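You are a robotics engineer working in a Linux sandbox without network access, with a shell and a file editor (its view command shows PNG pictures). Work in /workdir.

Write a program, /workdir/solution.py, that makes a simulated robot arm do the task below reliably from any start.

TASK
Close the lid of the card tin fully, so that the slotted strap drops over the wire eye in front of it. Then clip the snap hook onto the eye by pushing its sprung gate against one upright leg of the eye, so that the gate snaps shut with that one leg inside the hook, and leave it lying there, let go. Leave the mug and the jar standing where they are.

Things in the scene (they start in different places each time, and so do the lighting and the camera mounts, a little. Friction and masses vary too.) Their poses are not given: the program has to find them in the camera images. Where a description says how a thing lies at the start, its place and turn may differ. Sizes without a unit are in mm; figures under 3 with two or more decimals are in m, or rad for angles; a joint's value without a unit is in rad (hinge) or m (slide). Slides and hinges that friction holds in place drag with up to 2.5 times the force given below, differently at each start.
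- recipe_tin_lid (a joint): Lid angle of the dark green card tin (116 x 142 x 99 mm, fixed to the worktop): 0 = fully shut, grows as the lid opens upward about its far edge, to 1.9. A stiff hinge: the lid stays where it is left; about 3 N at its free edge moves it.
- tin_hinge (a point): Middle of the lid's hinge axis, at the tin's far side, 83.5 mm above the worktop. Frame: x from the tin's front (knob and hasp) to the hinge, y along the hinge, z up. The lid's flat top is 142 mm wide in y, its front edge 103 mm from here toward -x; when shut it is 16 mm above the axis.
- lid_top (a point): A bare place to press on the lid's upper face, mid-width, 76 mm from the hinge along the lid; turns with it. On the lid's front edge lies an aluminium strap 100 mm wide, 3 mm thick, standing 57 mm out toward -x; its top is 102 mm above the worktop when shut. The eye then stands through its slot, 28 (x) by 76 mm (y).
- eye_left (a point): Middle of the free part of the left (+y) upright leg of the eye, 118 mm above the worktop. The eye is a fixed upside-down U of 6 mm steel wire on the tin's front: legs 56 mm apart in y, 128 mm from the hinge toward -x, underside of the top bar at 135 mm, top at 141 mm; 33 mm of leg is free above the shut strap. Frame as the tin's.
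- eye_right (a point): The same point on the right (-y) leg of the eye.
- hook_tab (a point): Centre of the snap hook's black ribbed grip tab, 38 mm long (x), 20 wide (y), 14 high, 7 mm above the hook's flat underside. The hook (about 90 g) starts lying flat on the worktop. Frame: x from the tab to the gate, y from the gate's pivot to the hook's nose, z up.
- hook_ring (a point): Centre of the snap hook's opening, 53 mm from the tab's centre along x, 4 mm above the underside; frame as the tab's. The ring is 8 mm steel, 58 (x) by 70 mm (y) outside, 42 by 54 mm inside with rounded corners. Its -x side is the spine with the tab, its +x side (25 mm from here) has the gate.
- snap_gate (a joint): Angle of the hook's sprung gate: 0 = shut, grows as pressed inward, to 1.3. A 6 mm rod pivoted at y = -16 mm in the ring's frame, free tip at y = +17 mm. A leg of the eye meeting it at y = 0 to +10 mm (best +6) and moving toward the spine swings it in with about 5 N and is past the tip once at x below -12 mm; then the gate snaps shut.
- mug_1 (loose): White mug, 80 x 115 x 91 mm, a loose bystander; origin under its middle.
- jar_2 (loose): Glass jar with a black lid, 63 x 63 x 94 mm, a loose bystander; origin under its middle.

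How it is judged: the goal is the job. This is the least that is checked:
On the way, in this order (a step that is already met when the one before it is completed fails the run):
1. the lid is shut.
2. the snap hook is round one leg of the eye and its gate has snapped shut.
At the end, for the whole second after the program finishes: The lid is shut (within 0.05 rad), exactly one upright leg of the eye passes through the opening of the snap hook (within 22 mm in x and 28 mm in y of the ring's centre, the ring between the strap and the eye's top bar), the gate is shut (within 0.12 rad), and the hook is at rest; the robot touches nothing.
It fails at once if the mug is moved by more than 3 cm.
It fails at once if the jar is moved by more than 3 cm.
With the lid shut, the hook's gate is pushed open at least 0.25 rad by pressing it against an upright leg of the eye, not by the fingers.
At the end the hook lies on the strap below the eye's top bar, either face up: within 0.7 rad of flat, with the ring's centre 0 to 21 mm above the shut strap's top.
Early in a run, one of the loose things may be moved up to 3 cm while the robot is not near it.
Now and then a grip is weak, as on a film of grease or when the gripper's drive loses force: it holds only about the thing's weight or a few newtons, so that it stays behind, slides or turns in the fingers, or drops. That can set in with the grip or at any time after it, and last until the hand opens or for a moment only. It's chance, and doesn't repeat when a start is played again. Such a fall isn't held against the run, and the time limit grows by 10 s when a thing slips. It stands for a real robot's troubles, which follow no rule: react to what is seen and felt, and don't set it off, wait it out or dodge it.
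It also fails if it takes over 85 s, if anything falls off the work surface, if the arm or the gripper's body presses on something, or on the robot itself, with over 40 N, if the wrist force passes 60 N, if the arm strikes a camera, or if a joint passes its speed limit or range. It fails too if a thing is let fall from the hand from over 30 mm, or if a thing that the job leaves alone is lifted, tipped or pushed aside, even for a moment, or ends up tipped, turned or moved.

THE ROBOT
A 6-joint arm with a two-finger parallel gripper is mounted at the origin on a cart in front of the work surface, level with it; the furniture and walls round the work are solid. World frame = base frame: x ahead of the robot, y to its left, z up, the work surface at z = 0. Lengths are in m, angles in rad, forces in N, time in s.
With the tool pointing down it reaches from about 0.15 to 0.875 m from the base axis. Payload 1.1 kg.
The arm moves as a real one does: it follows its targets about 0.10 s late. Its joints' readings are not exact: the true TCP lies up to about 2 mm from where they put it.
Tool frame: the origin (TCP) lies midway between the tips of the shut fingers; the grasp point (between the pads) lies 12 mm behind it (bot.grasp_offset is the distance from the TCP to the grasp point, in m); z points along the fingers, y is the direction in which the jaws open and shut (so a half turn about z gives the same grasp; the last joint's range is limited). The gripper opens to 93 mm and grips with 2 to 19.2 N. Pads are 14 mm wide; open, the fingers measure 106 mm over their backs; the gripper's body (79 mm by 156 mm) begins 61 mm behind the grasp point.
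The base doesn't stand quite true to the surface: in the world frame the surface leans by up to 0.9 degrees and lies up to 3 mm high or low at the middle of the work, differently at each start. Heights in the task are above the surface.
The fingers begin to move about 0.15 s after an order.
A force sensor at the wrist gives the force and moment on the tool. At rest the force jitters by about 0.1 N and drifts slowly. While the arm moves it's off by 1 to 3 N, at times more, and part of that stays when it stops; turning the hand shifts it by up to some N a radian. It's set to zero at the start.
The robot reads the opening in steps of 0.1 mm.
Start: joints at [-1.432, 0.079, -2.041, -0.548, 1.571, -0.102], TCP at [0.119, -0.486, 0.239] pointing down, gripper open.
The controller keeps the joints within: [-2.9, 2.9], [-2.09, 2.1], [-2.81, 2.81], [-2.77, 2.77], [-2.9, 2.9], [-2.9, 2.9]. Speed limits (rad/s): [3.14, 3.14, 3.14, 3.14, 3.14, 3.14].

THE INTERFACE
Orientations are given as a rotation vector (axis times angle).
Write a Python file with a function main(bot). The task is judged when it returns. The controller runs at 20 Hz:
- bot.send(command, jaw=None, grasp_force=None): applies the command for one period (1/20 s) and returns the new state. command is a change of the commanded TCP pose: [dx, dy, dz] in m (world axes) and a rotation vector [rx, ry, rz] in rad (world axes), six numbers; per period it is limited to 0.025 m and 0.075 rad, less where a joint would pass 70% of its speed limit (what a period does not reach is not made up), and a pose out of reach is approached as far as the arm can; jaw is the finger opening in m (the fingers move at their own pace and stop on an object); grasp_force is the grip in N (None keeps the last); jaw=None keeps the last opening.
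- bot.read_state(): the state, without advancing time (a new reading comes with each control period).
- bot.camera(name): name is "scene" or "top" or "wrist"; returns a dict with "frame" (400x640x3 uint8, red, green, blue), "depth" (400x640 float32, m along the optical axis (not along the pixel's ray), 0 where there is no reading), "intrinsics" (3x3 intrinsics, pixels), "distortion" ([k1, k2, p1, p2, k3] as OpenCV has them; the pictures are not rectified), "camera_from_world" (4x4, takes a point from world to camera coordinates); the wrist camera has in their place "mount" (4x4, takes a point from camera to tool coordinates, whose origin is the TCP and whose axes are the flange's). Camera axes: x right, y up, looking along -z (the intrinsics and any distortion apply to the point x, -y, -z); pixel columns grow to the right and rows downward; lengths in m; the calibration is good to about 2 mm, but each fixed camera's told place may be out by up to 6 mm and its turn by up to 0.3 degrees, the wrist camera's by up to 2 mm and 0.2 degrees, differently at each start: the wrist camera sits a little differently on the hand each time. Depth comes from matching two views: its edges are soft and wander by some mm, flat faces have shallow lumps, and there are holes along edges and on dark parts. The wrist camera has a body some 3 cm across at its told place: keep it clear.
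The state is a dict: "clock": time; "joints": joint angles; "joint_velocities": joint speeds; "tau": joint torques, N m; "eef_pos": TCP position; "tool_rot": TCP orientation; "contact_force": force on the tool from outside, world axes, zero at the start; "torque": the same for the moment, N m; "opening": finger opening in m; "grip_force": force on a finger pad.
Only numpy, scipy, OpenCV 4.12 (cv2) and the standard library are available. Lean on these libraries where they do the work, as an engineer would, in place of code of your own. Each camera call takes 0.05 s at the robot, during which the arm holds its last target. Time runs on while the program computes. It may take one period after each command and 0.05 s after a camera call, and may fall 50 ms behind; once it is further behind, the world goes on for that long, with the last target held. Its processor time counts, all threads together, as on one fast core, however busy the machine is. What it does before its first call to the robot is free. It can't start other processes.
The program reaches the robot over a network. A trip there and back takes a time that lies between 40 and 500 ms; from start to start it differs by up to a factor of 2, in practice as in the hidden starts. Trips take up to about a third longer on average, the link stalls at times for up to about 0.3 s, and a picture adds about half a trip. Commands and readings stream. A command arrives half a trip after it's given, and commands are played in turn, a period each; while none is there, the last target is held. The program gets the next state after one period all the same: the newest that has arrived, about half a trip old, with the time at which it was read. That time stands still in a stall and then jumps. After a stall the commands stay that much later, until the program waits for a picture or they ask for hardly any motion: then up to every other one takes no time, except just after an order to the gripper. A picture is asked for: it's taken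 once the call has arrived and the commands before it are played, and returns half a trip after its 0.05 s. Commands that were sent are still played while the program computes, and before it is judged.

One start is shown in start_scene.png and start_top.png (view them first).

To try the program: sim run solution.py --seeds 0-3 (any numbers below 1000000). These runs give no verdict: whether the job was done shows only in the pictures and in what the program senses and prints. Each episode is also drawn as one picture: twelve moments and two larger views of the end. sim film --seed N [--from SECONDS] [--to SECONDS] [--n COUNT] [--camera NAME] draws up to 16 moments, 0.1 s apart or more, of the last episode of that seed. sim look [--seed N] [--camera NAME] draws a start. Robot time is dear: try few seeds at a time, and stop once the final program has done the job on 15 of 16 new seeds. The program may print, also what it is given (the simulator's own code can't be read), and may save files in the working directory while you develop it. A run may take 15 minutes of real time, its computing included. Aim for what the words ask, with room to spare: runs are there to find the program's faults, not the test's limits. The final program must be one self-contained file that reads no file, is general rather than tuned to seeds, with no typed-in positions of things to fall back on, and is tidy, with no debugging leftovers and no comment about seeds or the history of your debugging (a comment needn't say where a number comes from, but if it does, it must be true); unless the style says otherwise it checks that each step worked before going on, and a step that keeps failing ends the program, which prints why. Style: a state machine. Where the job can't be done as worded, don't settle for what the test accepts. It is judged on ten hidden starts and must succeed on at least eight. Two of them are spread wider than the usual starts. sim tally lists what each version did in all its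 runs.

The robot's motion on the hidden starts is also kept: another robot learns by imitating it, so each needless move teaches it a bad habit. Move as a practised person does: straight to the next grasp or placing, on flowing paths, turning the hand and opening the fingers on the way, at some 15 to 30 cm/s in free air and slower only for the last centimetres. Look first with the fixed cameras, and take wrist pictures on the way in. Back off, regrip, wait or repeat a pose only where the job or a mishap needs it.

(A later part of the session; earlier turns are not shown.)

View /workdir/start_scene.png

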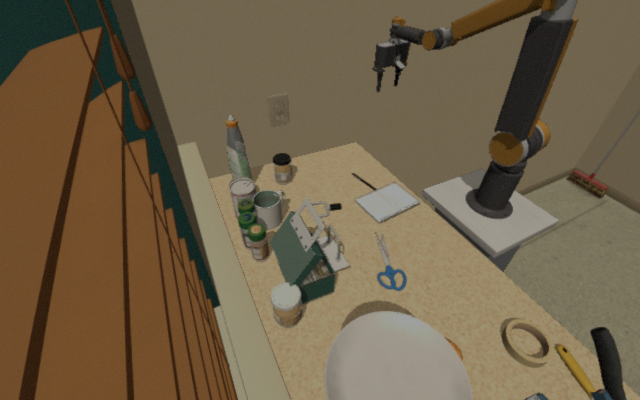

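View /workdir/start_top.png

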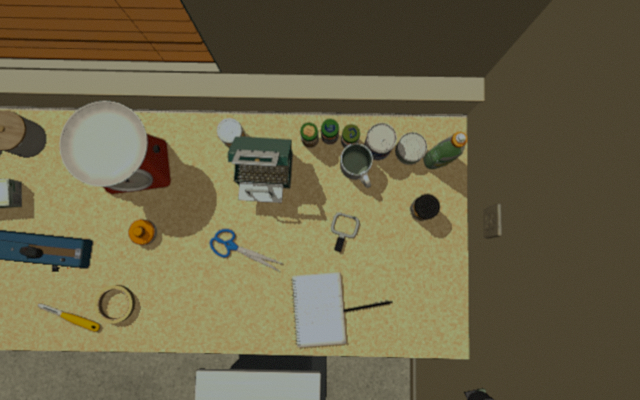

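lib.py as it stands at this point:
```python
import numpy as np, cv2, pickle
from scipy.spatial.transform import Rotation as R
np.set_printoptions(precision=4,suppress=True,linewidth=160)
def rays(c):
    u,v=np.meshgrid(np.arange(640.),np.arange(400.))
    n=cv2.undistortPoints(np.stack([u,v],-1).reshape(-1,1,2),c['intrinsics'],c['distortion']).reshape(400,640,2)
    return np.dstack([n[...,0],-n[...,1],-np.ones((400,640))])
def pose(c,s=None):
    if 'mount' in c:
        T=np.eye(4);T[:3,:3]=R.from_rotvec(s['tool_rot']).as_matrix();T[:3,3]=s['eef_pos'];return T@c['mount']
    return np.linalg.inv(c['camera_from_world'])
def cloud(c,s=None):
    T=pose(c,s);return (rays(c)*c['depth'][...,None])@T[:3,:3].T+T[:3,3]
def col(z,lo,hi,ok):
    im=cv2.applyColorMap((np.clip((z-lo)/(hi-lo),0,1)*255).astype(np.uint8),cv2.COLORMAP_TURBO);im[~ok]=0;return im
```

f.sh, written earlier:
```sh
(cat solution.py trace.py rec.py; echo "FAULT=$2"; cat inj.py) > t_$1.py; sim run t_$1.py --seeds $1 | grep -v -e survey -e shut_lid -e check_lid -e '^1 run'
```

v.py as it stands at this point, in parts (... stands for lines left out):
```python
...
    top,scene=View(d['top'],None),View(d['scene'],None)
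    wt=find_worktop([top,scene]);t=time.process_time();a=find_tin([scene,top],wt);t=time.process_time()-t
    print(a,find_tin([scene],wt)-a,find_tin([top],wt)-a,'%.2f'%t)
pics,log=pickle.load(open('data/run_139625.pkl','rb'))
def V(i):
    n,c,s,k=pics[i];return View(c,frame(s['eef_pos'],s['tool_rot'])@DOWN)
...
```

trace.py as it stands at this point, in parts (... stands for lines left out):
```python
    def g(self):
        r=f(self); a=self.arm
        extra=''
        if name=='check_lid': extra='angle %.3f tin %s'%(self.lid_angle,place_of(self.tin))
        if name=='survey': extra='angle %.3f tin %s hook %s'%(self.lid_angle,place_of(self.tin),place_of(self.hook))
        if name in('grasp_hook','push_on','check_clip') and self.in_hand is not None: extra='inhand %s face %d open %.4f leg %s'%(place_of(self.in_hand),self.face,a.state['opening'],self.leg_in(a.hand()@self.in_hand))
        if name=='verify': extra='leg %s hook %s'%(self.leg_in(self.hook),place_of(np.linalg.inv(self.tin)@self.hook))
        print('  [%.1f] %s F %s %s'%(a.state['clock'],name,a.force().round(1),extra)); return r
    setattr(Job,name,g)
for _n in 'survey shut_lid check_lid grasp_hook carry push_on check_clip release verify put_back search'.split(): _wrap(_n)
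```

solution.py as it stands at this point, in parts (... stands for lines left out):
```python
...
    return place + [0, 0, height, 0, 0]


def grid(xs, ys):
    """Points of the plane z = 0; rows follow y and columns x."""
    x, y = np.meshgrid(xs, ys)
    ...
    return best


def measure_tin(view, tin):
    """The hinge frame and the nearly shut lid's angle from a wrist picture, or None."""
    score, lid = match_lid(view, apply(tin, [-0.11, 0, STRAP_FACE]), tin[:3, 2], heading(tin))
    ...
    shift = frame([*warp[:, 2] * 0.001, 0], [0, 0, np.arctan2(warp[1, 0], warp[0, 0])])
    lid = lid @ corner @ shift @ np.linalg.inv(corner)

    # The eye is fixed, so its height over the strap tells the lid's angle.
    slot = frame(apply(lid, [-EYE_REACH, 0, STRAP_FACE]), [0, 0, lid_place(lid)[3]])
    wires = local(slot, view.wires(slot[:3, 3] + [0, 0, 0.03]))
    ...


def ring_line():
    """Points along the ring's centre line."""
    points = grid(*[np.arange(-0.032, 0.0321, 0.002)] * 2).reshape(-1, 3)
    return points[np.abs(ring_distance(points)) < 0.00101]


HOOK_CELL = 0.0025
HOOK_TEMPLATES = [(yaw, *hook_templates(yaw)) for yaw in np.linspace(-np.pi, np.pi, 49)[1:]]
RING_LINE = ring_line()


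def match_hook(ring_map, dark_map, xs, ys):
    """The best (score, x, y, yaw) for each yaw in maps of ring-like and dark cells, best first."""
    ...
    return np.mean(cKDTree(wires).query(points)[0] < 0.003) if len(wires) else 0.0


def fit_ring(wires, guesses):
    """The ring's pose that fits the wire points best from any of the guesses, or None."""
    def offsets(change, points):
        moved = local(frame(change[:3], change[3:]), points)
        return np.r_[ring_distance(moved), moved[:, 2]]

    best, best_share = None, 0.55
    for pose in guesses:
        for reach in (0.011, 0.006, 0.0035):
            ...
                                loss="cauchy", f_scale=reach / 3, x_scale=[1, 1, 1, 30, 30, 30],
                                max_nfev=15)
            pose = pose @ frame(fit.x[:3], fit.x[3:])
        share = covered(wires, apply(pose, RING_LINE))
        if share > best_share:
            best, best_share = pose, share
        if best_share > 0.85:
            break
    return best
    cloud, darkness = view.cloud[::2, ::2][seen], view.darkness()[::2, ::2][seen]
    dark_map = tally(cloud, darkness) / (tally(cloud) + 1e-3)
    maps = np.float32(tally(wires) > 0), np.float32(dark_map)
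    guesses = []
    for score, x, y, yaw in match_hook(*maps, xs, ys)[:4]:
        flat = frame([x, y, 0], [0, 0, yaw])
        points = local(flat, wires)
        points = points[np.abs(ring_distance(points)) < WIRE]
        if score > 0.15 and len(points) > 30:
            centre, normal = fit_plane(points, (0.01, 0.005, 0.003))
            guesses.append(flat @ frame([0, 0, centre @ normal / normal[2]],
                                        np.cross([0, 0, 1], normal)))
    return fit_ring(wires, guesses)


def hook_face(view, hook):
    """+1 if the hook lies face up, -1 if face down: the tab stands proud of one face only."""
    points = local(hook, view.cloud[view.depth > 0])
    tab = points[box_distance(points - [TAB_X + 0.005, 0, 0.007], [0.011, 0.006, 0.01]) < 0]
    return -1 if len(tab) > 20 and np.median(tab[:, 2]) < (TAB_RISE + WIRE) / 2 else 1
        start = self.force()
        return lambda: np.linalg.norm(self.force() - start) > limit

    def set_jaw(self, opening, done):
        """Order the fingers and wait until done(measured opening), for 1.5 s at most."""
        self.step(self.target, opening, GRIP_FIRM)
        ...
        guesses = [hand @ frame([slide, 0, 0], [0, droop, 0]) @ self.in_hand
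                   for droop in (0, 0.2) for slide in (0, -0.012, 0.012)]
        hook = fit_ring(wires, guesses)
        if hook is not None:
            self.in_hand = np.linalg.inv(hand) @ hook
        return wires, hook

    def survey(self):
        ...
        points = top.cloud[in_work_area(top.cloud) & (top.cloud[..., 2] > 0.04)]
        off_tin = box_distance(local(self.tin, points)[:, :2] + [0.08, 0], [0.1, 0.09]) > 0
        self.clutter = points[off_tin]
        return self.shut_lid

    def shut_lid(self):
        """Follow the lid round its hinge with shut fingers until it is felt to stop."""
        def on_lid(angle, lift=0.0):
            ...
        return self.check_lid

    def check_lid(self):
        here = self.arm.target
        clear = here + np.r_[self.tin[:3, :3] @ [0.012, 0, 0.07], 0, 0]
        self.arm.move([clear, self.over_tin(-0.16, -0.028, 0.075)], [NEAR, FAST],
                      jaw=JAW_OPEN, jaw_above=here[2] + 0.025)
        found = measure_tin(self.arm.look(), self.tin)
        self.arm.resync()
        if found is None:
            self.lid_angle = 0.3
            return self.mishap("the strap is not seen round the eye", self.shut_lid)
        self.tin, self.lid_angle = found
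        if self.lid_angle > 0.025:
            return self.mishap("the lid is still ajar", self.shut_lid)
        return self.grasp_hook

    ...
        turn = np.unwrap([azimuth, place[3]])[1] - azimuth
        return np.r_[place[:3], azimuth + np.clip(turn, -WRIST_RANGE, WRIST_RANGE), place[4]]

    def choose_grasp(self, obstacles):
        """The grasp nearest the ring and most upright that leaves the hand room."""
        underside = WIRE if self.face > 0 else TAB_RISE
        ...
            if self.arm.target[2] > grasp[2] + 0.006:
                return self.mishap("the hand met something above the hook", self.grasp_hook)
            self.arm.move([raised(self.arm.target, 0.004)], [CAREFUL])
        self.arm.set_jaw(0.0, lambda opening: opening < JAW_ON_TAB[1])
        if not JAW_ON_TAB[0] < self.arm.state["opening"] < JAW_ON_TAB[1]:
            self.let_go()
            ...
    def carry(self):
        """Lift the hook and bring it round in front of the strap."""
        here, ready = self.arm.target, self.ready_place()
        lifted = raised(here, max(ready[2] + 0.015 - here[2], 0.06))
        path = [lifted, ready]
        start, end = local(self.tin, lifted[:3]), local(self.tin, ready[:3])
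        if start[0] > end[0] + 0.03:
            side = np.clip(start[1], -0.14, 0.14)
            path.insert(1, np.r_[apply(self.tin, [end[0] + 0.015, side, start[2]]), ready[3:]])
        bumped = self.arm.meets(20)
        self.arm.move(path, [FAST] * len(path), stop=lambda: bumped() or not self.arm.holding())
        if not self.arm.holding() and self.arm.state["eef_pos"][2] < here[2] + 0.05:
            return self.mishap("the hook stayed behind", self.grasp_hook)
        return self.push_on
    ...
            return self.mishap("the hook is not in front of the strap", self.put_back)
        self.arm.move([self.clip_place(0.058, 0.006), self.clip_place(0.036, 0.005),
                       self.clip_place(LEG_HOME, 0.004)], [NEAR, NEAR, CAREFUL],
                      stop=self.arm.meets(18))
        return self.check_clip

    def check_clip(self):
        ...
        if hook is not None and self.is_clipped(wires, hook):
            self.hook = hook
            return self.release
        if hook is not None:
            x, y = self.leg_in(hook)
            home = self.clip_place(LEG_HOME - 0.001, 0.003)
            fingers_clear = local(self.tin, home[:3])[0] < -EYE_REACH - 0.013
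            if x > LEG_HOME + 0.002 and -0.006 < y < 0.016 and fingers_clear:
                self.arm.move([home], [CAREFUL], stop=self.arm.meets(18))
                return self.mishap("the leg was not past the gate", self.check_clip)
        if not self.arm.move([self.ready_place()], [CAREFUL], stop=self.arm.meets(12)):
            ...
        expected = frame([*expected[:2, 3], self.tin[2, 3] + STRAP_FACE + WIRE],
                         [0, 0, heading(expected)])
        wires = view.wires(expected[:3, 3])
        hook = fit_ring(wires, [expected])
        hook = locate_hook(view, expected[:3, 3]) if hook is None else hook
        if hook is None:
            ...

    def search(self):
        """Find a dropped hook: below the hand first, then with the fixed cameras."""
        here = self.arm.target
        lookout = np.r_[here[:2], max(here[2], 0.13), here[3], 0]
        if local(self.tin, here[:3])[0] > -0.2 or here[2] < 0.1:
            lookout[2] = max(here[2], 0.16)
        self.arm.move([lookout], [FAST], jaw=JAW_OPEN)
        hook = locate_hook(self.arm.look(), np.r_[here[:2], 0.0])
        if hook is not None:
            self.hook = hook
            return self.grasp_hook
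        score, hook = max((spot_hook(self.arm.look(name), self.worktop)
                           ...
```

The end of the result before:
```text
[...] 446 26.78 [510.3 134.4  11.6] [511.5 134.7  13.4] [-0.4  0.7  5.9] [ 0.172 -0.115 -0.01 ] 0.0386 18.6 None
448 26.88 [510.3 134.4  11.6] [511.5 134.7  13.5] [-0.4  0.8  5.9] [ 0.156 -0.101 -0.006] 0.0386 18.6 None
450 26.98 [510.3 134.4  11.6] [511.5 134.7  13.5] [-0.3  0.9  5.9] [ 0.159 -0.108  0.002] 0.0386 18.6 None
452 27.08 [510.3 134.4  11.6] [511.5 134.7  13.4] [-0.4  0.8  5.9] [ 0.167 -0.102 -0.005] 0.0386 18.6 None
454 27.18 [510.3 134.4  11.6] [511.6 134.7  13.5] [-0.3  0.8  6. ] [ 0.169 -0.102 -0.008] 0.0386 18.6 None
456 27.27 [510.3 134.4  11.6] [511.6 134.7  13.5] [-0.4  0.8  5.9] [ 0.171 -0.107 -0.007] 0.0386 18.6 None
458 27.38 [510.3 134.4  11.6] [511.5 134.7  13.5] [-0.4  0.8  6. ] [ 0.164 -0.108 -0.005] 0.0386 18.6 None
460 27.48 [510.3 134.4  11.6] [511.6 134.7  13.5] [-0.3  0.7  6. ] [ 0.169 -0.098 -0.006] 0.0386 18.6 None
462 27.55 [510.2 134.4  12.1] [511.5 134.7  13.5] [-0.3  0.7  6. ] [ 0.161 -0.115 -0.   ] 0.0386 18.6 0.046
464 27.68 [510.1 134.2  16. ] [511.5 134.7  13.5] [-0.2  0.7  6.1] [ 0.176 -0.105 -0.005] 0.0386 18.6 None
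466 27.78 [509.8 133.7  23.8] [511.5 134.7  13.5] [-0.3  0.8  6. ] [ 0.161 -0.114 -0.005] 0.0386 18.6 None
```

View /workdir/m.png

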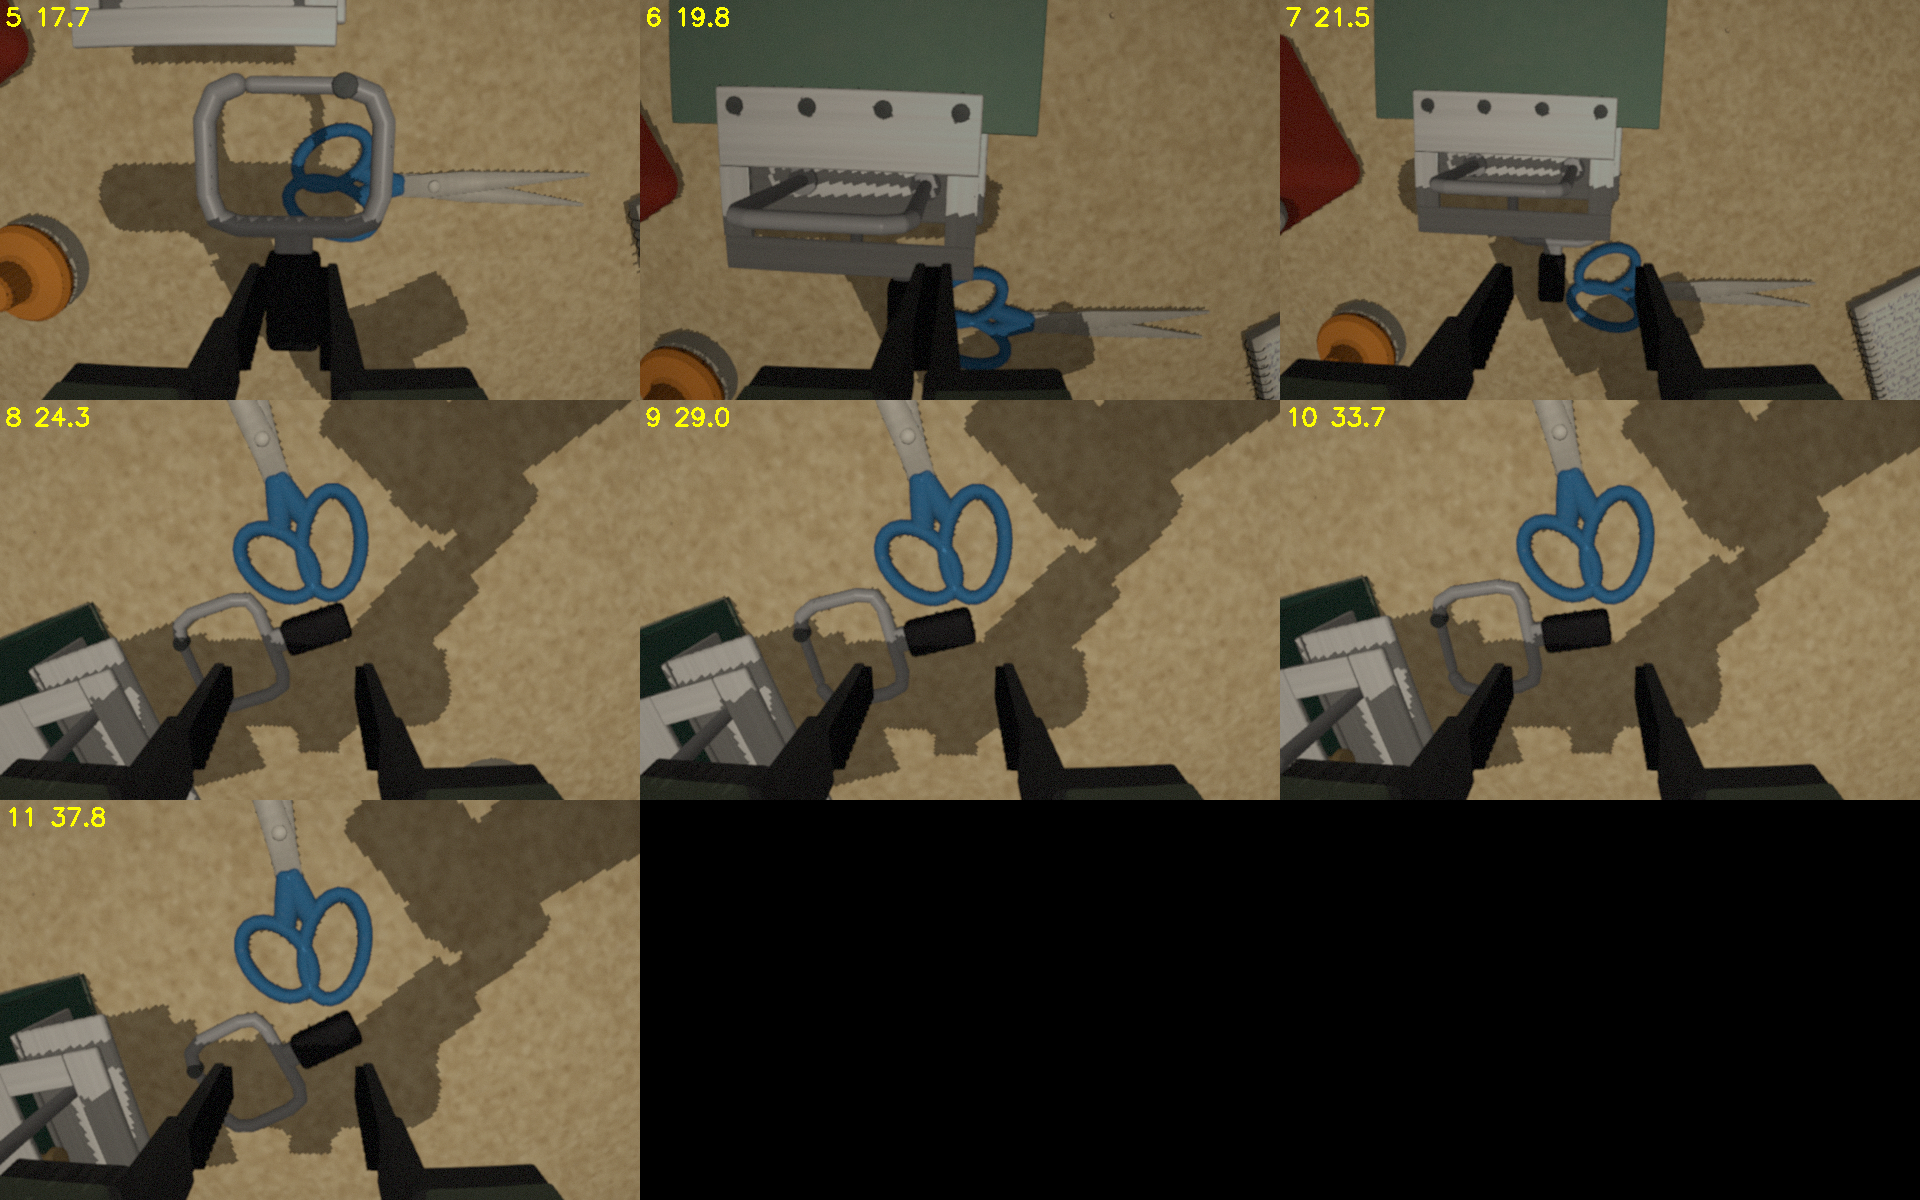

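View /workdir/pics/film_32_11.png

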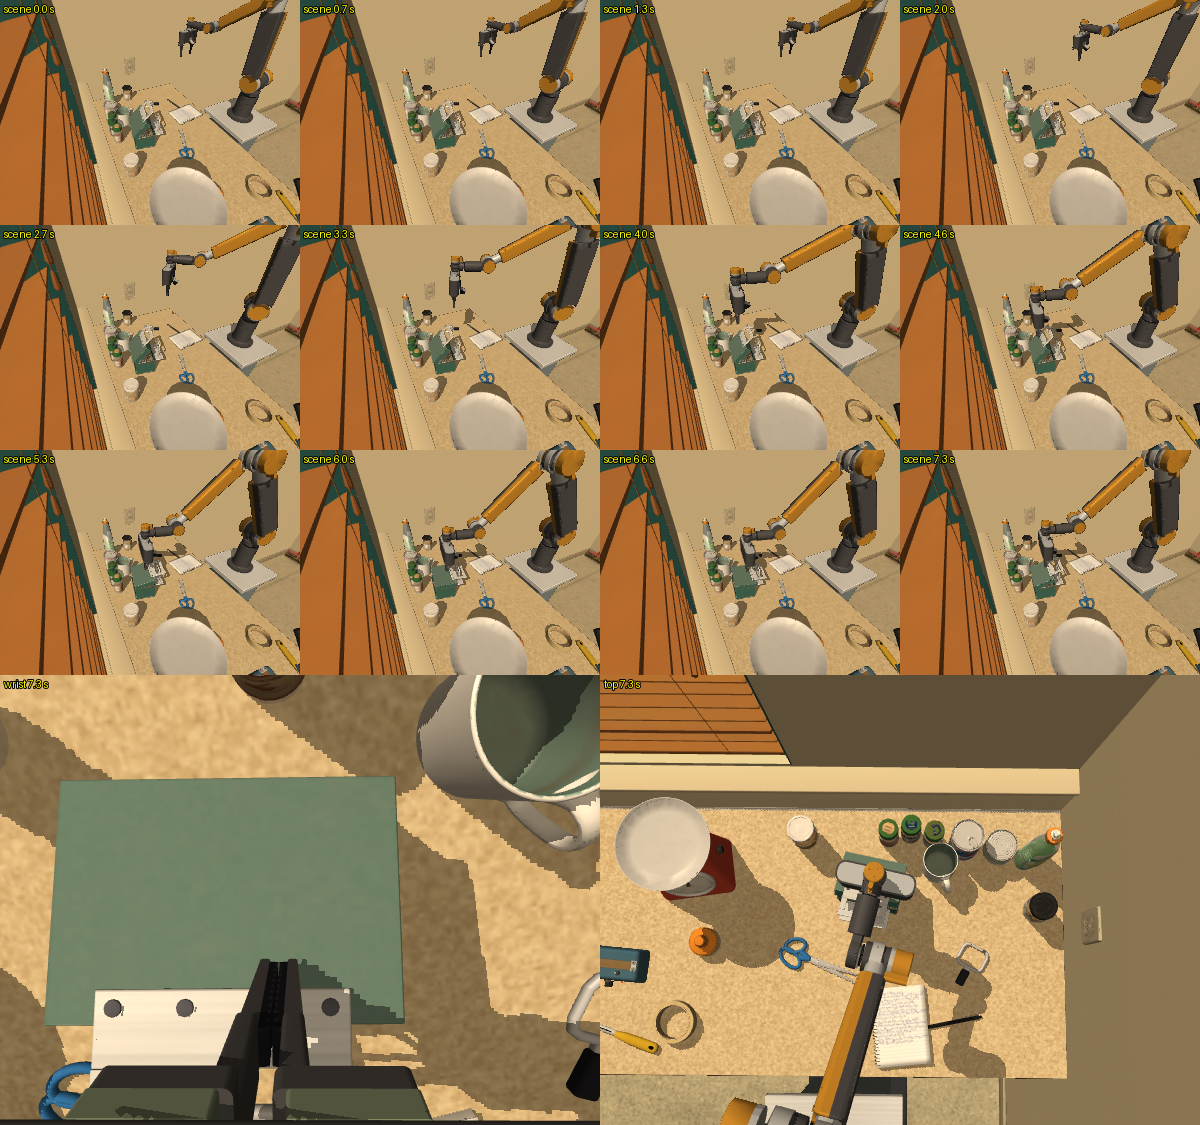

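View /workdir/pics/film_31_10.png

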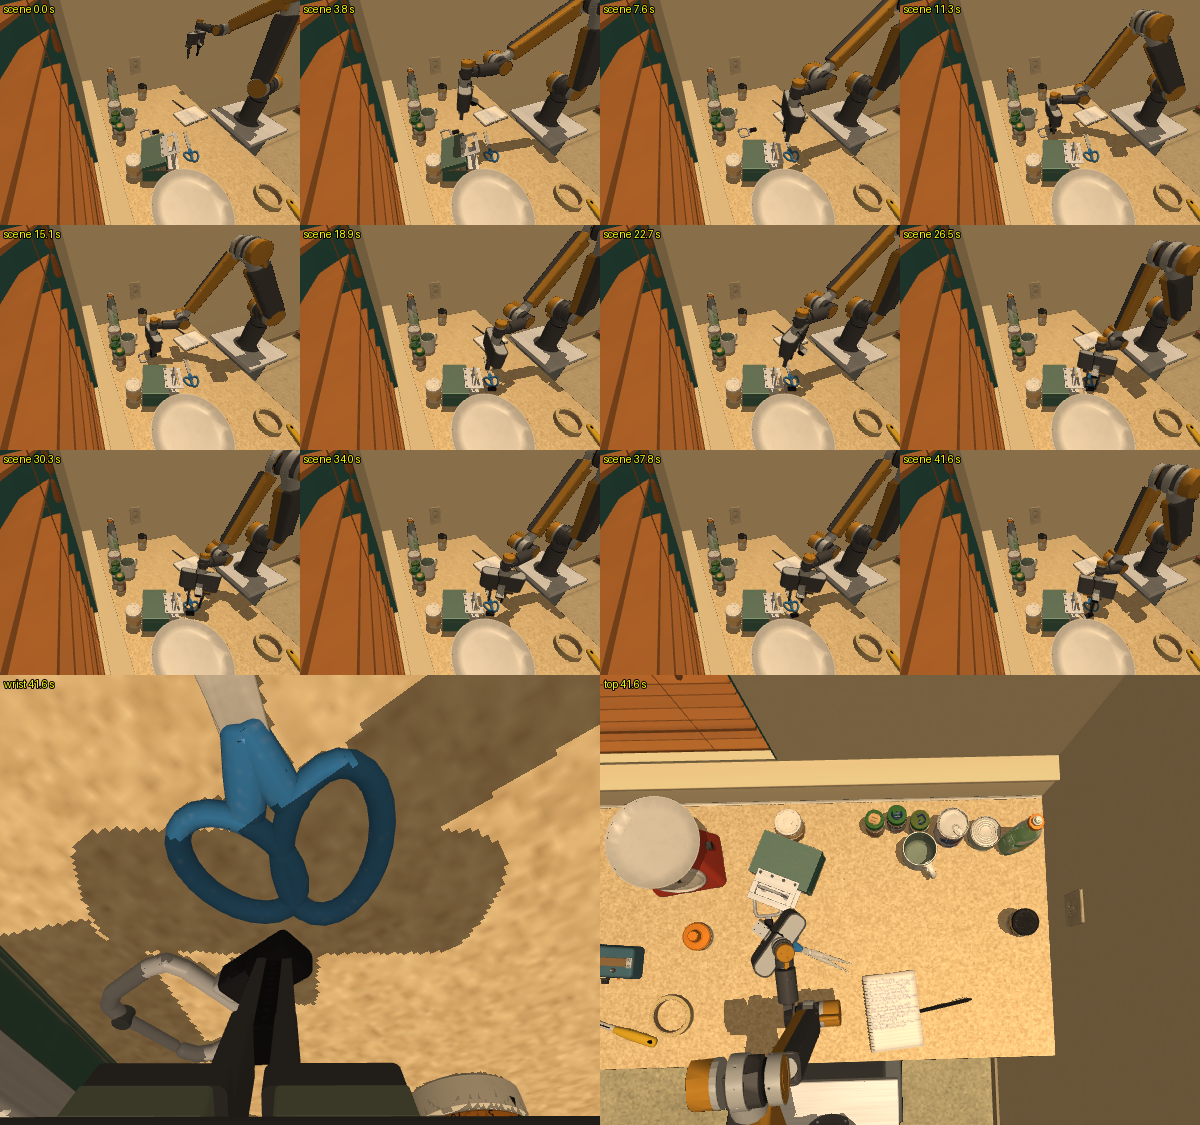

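```bash
cd /workdir; cat > v.py <<'E'
from lib import *
from solution import *
pics,log=pickle.load(open('data/run_139625.pkl','rb'))
def V(i):
    n,c,s,k=pics[i];return View(c,frame(s['eef_pos'],s['tool_rot'])@DOWN)
top=V(0);wt=find_worktop([top,V(1)]);l=find_tin([V(1),top],wt);t0=frame(l[:3],[0,0,l[3]]);tin=measure_tin(V(2),t0)[0]
p=local(tin,V(-1).cloud).reshape(-1,3);p=p[(abs(p[:,2]-.016)<.004)&(abs(p[:,1])<.05)&(p[:,0]>-.08)&(p[:,0]<.03)];print('back edge',np.percentile(p[:,0],[99,99.9]),np.median(p[:,2]))
E
python3 v.py
python3 - <<'E'
s=open('solution.py').read()

# ---- lid measurement
a=s.index("def measure_tin");b=s.index("    # The eye is fixed")
s=s[:a]+'''def measure_lid(view, tin, angle, reach):
    """The lid's frame from a wrist picture centred about `reach` from the hinge, or None."""
    lid = tin @ frame([0, 0, 0], [0, angle, 0])
    score, lid = match_lid(view, apply(lid, [-reach, 0, LID_FACE]), lid[:3, 2], heading(tin))
    if score < 0.3:
        return None
    xs, ys = np.arange(-0.18, 0.02, 0.001), np.arange(-0.09, 0.09, 0.001)
    points = grid(xs, ys) + [0, 0, LID_FACE]
    gap = view.beyond(apply(lid, points))
    known = gap > -0.008
    solid = cv2.GaussianBlur((known & (gap < 0.007)).astype(np.float32), (0, 0), 1.5)
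    solid /= cv2.GaussianBlur(known.astype(np.float32), (0, 0), 1.5) + 1e-3
    model = cv2.GaussianBlur(lid_shape(points).astype(np.float32), (0, 0), 1.5)
    try:
        _, warp = cv2.findTransformECC(
            model, solid, np.eye(2, 3, dtype=np.float32), cv2.MOTION_EUCLIDEAN,
            (cv2.TERM_CRITERIA_COUNT, 20, 0), known.astype(np.uint8), 3)
    except cv2.error:
        return None
    corner = frame([xs[0], ys[0], 0])
    shift = frame([*warp[:, 2] * 0.001, 0], [0, 0, np.arctan2(warp[1, 0], warp[0, 0])])
    return lid @ corner @ shift @ np.linalg.inv(corner)


def measure_tin(view, tin):
    """The hinge frame and the nearly shut lid's angle from a picture of the eye, or None."""
    lid = measure_lid(view, tin, 0.0, 0.11)
    if lid is None:
        return None
    seen = local(lid, view.cloud[view.depth > 0])
    strap = seen[box_distance(seen - [-EYE_REACH, 0, STRAP_FACE], [0.024, 0.046, 0.008]) < 0]
    if len(strap) < 200:
        return None
    lid = lid @ frame([0, 0, np.median(strap[:, 2]) - STRAP_FACE])

'''+s[b:]

# ---- ring validation
s=s.replace('''    """Points along the ring's centre line."""
    points = grid(*[np.arange(-0.032, 0.0321, 0.002)] * 2).reshape(-1, 3)
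    return points[np.abs(ring_distance(points)) < 0.00101]''','''    """Points along the ring's centre line, without the gate."""
    points = grid(*[np.arange(-0.035, 0.0351, 0.002)] * 2).reshape(-1, 3)
    gate = (points[:, 0] > 0) & (np.abs(points[:, 1]) < 0.016)
    return points[(np.abs(ring_distance(points)) < 0.001) & ~gate]''')
s=s.replace('''RING_LINE = ring_line()
''','''RING_LINE = ring_line()
TAB_SPOTS = grid(TAB_X + np.linspace(-0.014, 0.014, 8), [-0.005, 0.0, 0.005]) + [0, 0, 0.006]
''')
s=s.replace('''def fit_ring(wires, guesses):
    """The ring's pose that fits the wire points best from any of the guesses, or None."""''','''def agreement(view, wires, hook):
    """The share of the ring's visible part that is seen; 0 if little shows or the tab is absent."""
    line = apply(hook, RING_LINE)
    visible = view.beyond(line[None])[0] > -0.012
    if visible.mean() < 0.45 or np.mean(view.beyond(apply(hook, TAB_SPOTS)) > 0.007) > 0.3:
        return 0.0
    return covered(wires, line[visible])


def fit_ring(view, wires, guesses):
    """The hook's pose that fits the wire points best from any of the guesses, or None."""''')
s=s.replace("best, best_share = None, 0.55","best, best_share = None, 0.75")
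s=s.replace("share = covered(wires, apply(pose, RING_LINE))","share = agreement(view, wires, pose)")
s=s.replace("if best_share > 0.85:","if best_share > 0.92:")
a=s.index("    guesses = []\n    for score, x, y, yaw");b=s.index("def hook_face")
s=s[:a]+'''    guesses = []
    for score, x, y, yaw in match_hook(*maps, xs, ys)[:10]:
        flat = frame([x, y, 0], [0, 0, yaw])
        points = local(flat, wires)
        points = points[np.abs(ring_distance(points)) < WIRE]
        if score > 0.12 and len(points) > 30:
            points = points[np.abs(points[:, 2] - np.percentile(points[:, 2], 50, method="lower"))
                            < 0.02]
            centre, normal = fit_plane(points, (0.01, 0.005, 0.003))
            guesses.append(flat @ frame([0, 0, centre @ normal / normal[2]],
                                        np.cross([0, 0, 1], normal)))
    return fit_ring(view, wires, guesses)


'''+s[b:]
s=s.replace("fit_ring(wires, guesses)","fit_ring(view, wires, guesses)").replace("fit_ring(wires, [expected])","fit_ring(view, wires, [expected])")

s=s.replace('''def grid(xs, ys):''','''def withdrawn(place, distance):
    """The place moved back along the fingers."""
    return np.r_[apply(pose_of(place), [0, 0, distance]), place[3:]]


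def grid(xs, ys):''')

# ---- lid states
a=s.index("        return self.shut_lid\n\n    def shut_lid");b=s.index("        found = measure_tin")
s=s[:a]+'''        return self.approach_lid

    def on_lid(self, angle, lift=0.0):
        """The place for pressing on the lid at an angle, or `lift` off its face."""
        # A steep lid is met further out, which keeps the hand's body above the strap.
        # The push ends well inside the strap's edge, on which a fingertip can catch.
        reach = np.interp(angle, (0.2, 0.9, 1.3), (0.062, 0.068, 0.100))
        lid = self.tin @ frame([0, 0, 0], [0, angle, 0])
        return np.r_[apply(lid, [-reach, -EYE_HALF, LID_FACE + lift]), heading(self.tin), 0]

    def approach_lid(self):
        """Bring the shut fingers in behind the strap and measure the lid from close by."""
        angle = self.lid_angle
        before = self.on_lid(angle, 0.035)
        strap_end = self.tin[2, 3] + STRAP_REACH[1] * np.sin(angle) + STRAP_FACE * np.cos(angle)
        over = raised(before, max(strap_end + 0.03 - before[2], 0.04))
        self.arm.move([over, before], [FAST, FAST], 0.04, jaw=0.0)
        lid = measure_lid(self.arm.look(), self.tin, angle, 0.05)
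        self.arm.resync()
        if lid is None:
            return self.mishap("the lid is not where it was expected", self.survey)
        *position, yaw, self.lid_angle = lid_place(lid)
        self.tin = frame(position, [0, 0, yaw])
        return self.shut_lid

    def shut_lid(self):
        """Follow the lid round its hinge until it is felt to stop."""
        def lid_stopped():
            force = self.arm.force()
            felt.append(force[2])
            low = self.arm.state["eef_pos"][2] < nearly_shut[2] + 0.002
            rising = force[2] > max(np.median(felt[-10:]) + 3.5, least_force)
            return (low and rising) or np.linalg.norm(force) > 28

        felt, least_force = [], 5 if self.visits["shut_lid"] == 1 else 16
        angle = max(self.lid_angle, 0.2)
        arc = [self.on_lid(a) for a in np.linspace(angle, 0.03, int(angle / 0.15) + 1)]
        nearly_shut = arc[-1]
        # The loaded arm gives outward; pressing a little inward keeps the force upright.
        inward = -nearly_shut[:2] / np.linalg.norm(nearly_shut[:2])
        pressed = nearly_shut + 0.013 * np.r_[0.55 * inward, -1, 0, 0]
        self.arm.move([*arc, pressed], [0.11] * len(arc) + [CREEP], 0.02, stop=lid_stopped)
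        return self.check_lid

    def check_lid(self):
        """Lift off, away from the strap's edge, and look at the eye in the strap's slot."""
        here = self.arm.target
        clear = here + np.r_[self.tin[:3, :3] @ [0.015, 0, 0.07], 0, 0]
        self.arm.move([clear, self.over_tin(-0.16, -EYE_HALF, 0.075)], [NEAR, FAST],
                      jaw=JAW_OPEN, jaw_above=here[2] + 0.025)
'''+s[b:]
s=s.replace('''            self.lid_angle = 0.3
            return self.mishap("the strap is not seen round the eye", self.shut_lid)''','''            self.lid_angle = 0.15
            return self.mishap("the strap is not seen round the eye", self.approach_lid)''')
s=s.replace('"the lid is still ajar", self.shut_lid','"the lid is still ajar", self.approach_lid')

# ---- grasp
a=s.index("    def choose_grasp");b=s.index("        self.arm.set_jaw(0.0")
s=s[:a]+'''    def choose_grasp(self, seen):
        """The grasp nearest the ring and most upright that leaves the hand room."""
        near = seen[np.linalg.norm(seen - self.hook[:3, 3], axis=1) < 0.22]
        tall = near[:, 2] > self.hook[2, 3] + 0.03
        obstacles = np.vstack([self.clutter, tin_surface(self.tin), near[tall]])
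        ground = local(self.hook, near[~tall])
        lowest = 0.003 - (WIRE if self.face > 0 else TAB_RISE)
        options = []
        for along in (0.008, 0.0, -0.008):
            # The fingertips stay above whatever lies beside the tab.
            beside = np.abs(ground[:, :2] - [TAB_X + along, 0]) - [0, 0.023]
            rise = np.sort(ground[box_distance(beside, [0.007, 0.008]) < 0, 2])[:-4]
            rise = np.clip(rise.max(initial=-1) + 0.002 - lowest, 0, 0.007)
            for lean in (0.0, -0.2, 0.2, -0.4, 0.4, -0.6):
                tip = [TAB_X + along, 0, lowest + rise + 0.005 * abs(lean)]
                place = self.reachable(np.r_[apply(self.hook, tip), heading(self.hook), lean])
                room = min(clearance(place, obstacles), 0.010)
                options.append((room - 0.008 * abs(lean) + 0.1 * along - 0.6 * rise, place))
        return max(options, key=lambda option: option[0])[1]

    def grasp_hook(self):
        """Come in over the hook, look at it, and take it by the tab."""
        lookout = withdrawn(self.choose_grasp(np.empty((0, 3))), 0.085)
        path = [lookout]
        if np.linalg.norm(lookout[:2] - self.arm.target[:2]) > 0.06:
            path.insert(0, raised(lookout, max(self.tin[2, 3] + 0.07 - lookout[2], 0.02)))
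        self.arm.move(path, [FAST] * len(path), jaw=JAW_OPEN)
        view = self.arm.look()
        self.arm.resync()
        hook = locate_hook(view, self.hook[:3, 3])
        if hook is None:
            return self.mishap("the hook is not where it was expected", self.search)
        self.hook, self.face = hook, hook_face(view, hook)
        self.home = hook if self.home is None else self.home

        grasp = self.choose_grasp(view.cloud[::3, ::3].reshape(-1, 3))
        if not self.arm.move([withdrawn(grasp, 0.045), withdrawn(grasp, 0.012), grasp],
                             [NEAR, NEAR, CAREFUL], stop=self.arm.meets(12)):
            if self.arm.state["eef_pos"][2] > grasp[2] + 0.01:
                return self.mishap("the hand met something above the hook", self.grasp_hook)
            self.arm.move([raised(self.arm.target, 0.004)], [CAREFUL])
'''+s[b:]
s=s.replace('''        lifted = raised(here, max(ready[2] + 0.015 - here[2], 0.06))
        path = [lifted, ready]
''','''        path, out = [], here
        ring = local(self.tin, apply(self.hook, RING_LINE))
        under = ring[(np.abs(ring[:, 1]) < STRAP_HALF + 0.008) & (ring[:, 2] < -0.02), 0]
        overlap = under.max(initial=-1) + STRAP_REACH[1] + 0.012
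        if overlap > 0:     # a hook that lies under the strap is drawn out before it is lifted
            out = here - np.r_[overlap * self.tin[:3, 0], 0, 0]
            path = [raised(here, 0.02), raised(out, 0.03)]
        lifted = raised(out, max(ready[2] + 0.015 - here[2], 0.06))
        path += [lifted, ready]
''')
s=s.replace("path.insert(1, np.r_[apply(self.tin, [end[0]","path.insert(-1, np.r_[apply(self.tin, [end[0]")
s=s.replace('''        bumped = self.arm.meets(20)
        self.arm.move(path, [FAST] * len(path), stop=lambda: bumped() or not self.arm.holding())
''','''        self.arm.move(path, [FAST] * len(path), stop=self.arm.meets_or_loses(20))
''')
s=s.replace('''    def set_jaw(''','''    def meets_or_loses(self, limit):
        """A stop condition: as meets(), or the fingers have closed on nothing."""
        met = self.meets(limit)
        return lambda: met() or not self.holding()

    def set_jaw(''')
s=s.replace('''                      stop=self.arm.meets(18))
        return self.check_clip''','''                      stop=self.arm.meets_or_loses(18))
        return self.check_clip''')
a=s.index("        here = self.arm.target\n        lookout = np.r_[here[:2]");b=s.index("        if hook is not None:\n            self.hook = hook\n            return self.grasp_hook")
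s=s[:a]+'''        here = self.arm.target
        lookout, below = np.r_[here[:2], max(here[2], 0.13), here[3], 0], np.r_[here[:2], 0]
        if np.linalg.norm(local(self.tin, here[:3])[:2] - [-0.19, 0]) < 0.1:
            # Leaning back in front of the tin shows the worktop under the strap too.
            lookout = self.over_tin(-0.24, -EYE_HALF, 0.05) - [0, 0, 0, 0, 0.45]
            below = apply(self.tin, [-0.2, 0, -HINGE_HEIGHT])
        self.arm.move([lookout], [FAST], jaw=JAW_OPEN)
        hook = locate_hook(self.arm.look(), below)
'''+s[b:]
open('solution.py','w').write(s)
E
sed -i "s/'survey shut_lid/'survey approach_lid shut_lid/; s/if name=='check_lid'/if name in('check_lid','approach_lid')/" trace.py inj.py
cat > v.py <<'E'
from lib import *
import solution as S
from solution import *
import glob,time
ag=S.agreement;L=[]
def spy(*a):
    r=ag(*a);L.append(round(float(r),2));return r
S.agreement=spy
for f in sorted(glob.glob('data/run_*')):
    pics,log=pickle.load(open(f,'rb'))
    if len(pics)<5:continue
    def V(i):
        n,c,s,k=pics[i];return View(c,frame(s['eef_pos'],s['tool_rot'])@DOWN)
    top=V(0);wt=find_worktop([top,V(1)]);l=find_tin([V(1),top],wt);t0=frame(l[:3],[0,0,l[3]]);r=measure_tin(V(2),t0)
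    print(f,place_of(r[0]),round(r[1],4))
    for i in range(3,len(pics)):
        if pics[i][0]!='wrist':continue
        s=pics[i][2];v=V(i);L.clear();hand=frame(s['eef_pos'],s['tool_rot'])@DOWN;t=time.process_time()
        if .015<s['opening']<.025:
            e=hand@frame([.045,0,0]) if '139625' not in f else hand@frame([.0415,0,-.033],[0,.61,0]);h=fit_ring(v,v.wires(e[:3,3]),[e]);k='held'
        else: h=locate_hook(v,np.r_[s['eef_pos'][:2],0]);k='free'
        print('   ',i,k,None if h is None else place_of(h),L,'%.2f'%(time.process_time()-t))
E
python3 v.py
```

```text
back edge [-0.0056 -0.0037] 0.01399689151361881
data/run_131004.pkl [ 0.7415  0.0062  0.0856 -0.1167 -0.    ] 0.0058
    3 free [ 0.4971 -0.4157  0.0067  0.0404  0.019 ] [1.0] 0.27
    4 held [ 0.5376 -0.0059  0.1137 -0.1228  0.0894] [1.0] 0.05
    5 held None [0.0] 0.06
    6 free [ 0.6173 -0.0226  0.109  -0.3308  0.0175] [0.96] 0.12
data/run_133213.pkl [ 0.7366  0.0114  0.0856 -0.2709 -0.    ] 0.1337
    3 free None [0.0, 0.0] 0.32
    4 free [ 0.4793 -0.2804  0.0039  0.5438  0.0044] [1.0] 0.12
    5 held [ 0.5349  0.0308  0.1185 -0.2602  0.0038] [1.0] 0.04
    6 held [ 0.6204  0.008   0.1129 -0.2473  0.0017] [0.97] 0.04
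    7 free [ 0.6208  0.0076  0.1092 -0.2278  0.0077] [0.93] 0.12
data/run_139625.pkl [ 0.6243 -0.0648  0.0848  0.0608 -0.    ] 0.0044
    3 free [ 0.4977 -0.2045  0.0067 -0.2918  0.0084] [1.0] 0.30
    4 held [ 0.4251 -0.1128  0.1163  0.0705  0.0232] [1.0] 0.04
    5 held [ 0.5142 -0.1102  0.1076 -0.0238  0.0628] [0.94] 0.04
    6 free [ 0.5143 -0.1087  0.1071 -0.0034  0.0401] [0.93] 0.14
data/run_141360.pkl [ 0.7129  0.1168  0.0858  0.0079 -0.    ] 0.0069
    3 free [ 0.4803 -0.2661  0.0095  0.4911  0.0154] [1.0] 0.27
    4 held [ 0.5129  0.0818  0.1185 -0.0077  0.0037] [1.0] 0.04
    5 held [0.6011 0.0811 0.113  0.0161 0.001 ] [0.97] 0.06
    6 free [0.6017 0.0809 0.1094 0.0222 0.0216] [0.93] 0.17
data/run_142645.pkl [ 0.7095  0.1221  0.0869 -0.1854 -0.    ] 0.0058
    3 free [ 0.4934 -0.1675  0.0043  0.4566  0.0061] [1.0] 0.29
    4 held [ 0.5067  0.1228  0.1197 -0.1568  0.0008] [1.0] 0.04
    5 held [ 0.5937  0.1089  0.1136 -0.1604  0.0046] [1.0] 0.04
    6 free [ 0.594   0.1089  0.1099 -0.1714  0.0107] [0.93] 0.12
data/run_143960.pkl [ 0.6509 -0.0327  0.0832 -0.2183 -0.    ] 0.0034
    3 free [ 0.5554 -0.2769  0.0033  0.4663 -0.0084] [1.0] 0.28
    4 held [ 0.4485 -0.0234  0.1168 -0.199   0.0052] [1.0] 0.04
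    5 held [ 0.5342 -0.0422  0.1106 -0.2391 -0.0006] [0.99] 0.04
    6 free [ 0.5347 -0.0422  0.1062 -0.2277  0.0005] [0.96] 0.15
data/run_145934.pkl [ 0.7306  0.0244  0.0842 -0.1731 -0.    ] 0.004
    3 free [ 0.5963 -0.2305  0.0058 -0.4926  0.0057] [1.0] 0.28
    4 free [ 0.5959 -0.2294  0.0056 -0.5     0.0124] [1.0] 0.14
    5 free [ 0.5962 -0.23    0.0059 -0.5062  0.0113] [1.0] 0.13
    6 free [ 0.5959 -0.2296  0.0057 -0.5138  0.0108] [1.0] 0.12
    7 free [ 0.5961 -0.23    0.0057 -0.5098  0.0133] [1.0] 0.12
    8 free [ 0.5243 -0.0892  0.0059 -0.1429  0.01  ] [1.0] 0.13
    9 free [ 0.5241 -0.0893  0.006  -0.1405  0.011 ] [1.0] 0.12
    10 free [ 0.5239 -0.0899  0.0058 -0.1553  0.0095] [1.0] 0.14
    11 held [ 0.5276  0.0253  0.1171 -0.1827  0.0104] [1.0] 0.05
    12 held [ 0.6145  0.0103  0.1112 -0.1708 -0.0038] [0.99] 0.04
    13 free [ 0.6149  0.0093  0.1073 -0.1634  0.0152] [0.92, 0.92, 0.92, 0.92, 0.92, 0.0, 0.0, 0.0, 0.0, 0.0] 0.45
data/run_155701.pkl [ 0.7149  0.0698  0.0866 -0.37   -0.    ] 0.0046
    3 free [ 0.6306 -0.126   0.0063 -0.0859  0.0148] [1.0] 0.29
    4 free [ 0.6307 -0.1249  0.0064 -0.0839  0.012 ] [1.0] 0.17
    5 held [ 0.5159  0.1103  0.119  -0.393   0.0137] [1.0] 0.06
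    6 free None [0.0, 0.0, 0.0, 0.0, 0.0, 0.0, 0.0] 0.41
    7 free [ 0.4789  0.1011  0.0105  0.8437 -0.006 ] [0.0, 0.0, 0.0, 0.0, 0.0, 0.0, 0.0, 0.0, 0.98] 0.90
    8 free [ 0.5562  0.1195  0.0088 -0.3896  0.0072] [1.0] 0.15
    9 free [ 0.5615  0.111   0.0089 -0.4451  0.012 ] [1.0] 0.15
    10 free [ 0.5599  0.1121  0.0082 -0.4496  0.0138] [0.99] 0.13
    11 free [ 0.5528  0.1434  0.0084 -0.1541  0.0098] [1.0] 0.14
data/run_167540.pkl [ 0.7004  0.1319  0.0893  0.3846 -0.    ] 0.0051
    3 free [ 0.561  -0.1928  0.0073  0.1321 -0.0004] [1.0] 0.24
    4 held None [0.0] 0.01
    5 free [ 0.5394 -0.1947  0.0068  0.1946 -0.0032] [1.0] 0.13
    6 held [0.5279 0.0244 0.1229 0.3829 0.01  ] [1.0] 0.05
    7 held [ 0.6096  0.0581  0.1165  0.3649 -0.0057] [0.99] 0.04
    8 free [0.6099 0.058  0.1127 0.389  0.0074] [0.93] 0.14
data/run_170679.pkl [ 0.7353  0.1293  0.0854  0.314  -0.    ] 0.0048
    3 free [ 0.549  -0.3395  0.0094 -0.0955 -0.0062] [1.0] 0.31
    4 free [ 0.5517 -0.1443  0.008   0.1521 -0.0006] [1.0] 0.19
    5 free [ 0.5516 -0.1449  0.0081  0.1344 -0.0008] [1.0] 0.21
    6 held [0.5545 0.0343 0.1137 0.3182 0.0695] [1.0] 0.08
    7 held [0.6391 0.0627 0.112  0.2654 0.0001] [0.99] 0.07
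    8 free [0.6394 0.0624 0.1095 0.2875 0.0075] [0.91, 0.91, 0.91, 0.91, 0.0, 0.0, 0.0, 0.0, 0.0, 0.91] 0.54
data/run_173978.pkl [ 0.748   0.0374  0.0886  0.3161 -0.    ] 0.007
    3 free [ 0.5267 -0.2416  0.0111 -0.7115  0.015 ] [1.0] 0.28
    4 held [ 0.5683 -0.0588  0.1212  0.308   0.0083] [1.0] 0.05
    5 held [ 0.6523 -0.0298  0.1158  0.3234  0.006 ] [0.99] 0.05
    6 free [ 0.6523 -0.0298  0.1119  0.3444  0.0232] [0.9, 0.9, 0.9, 0.9, 0.0, 0.0, 0.0, 0.0, 0.0, 0.0] 0.47
```

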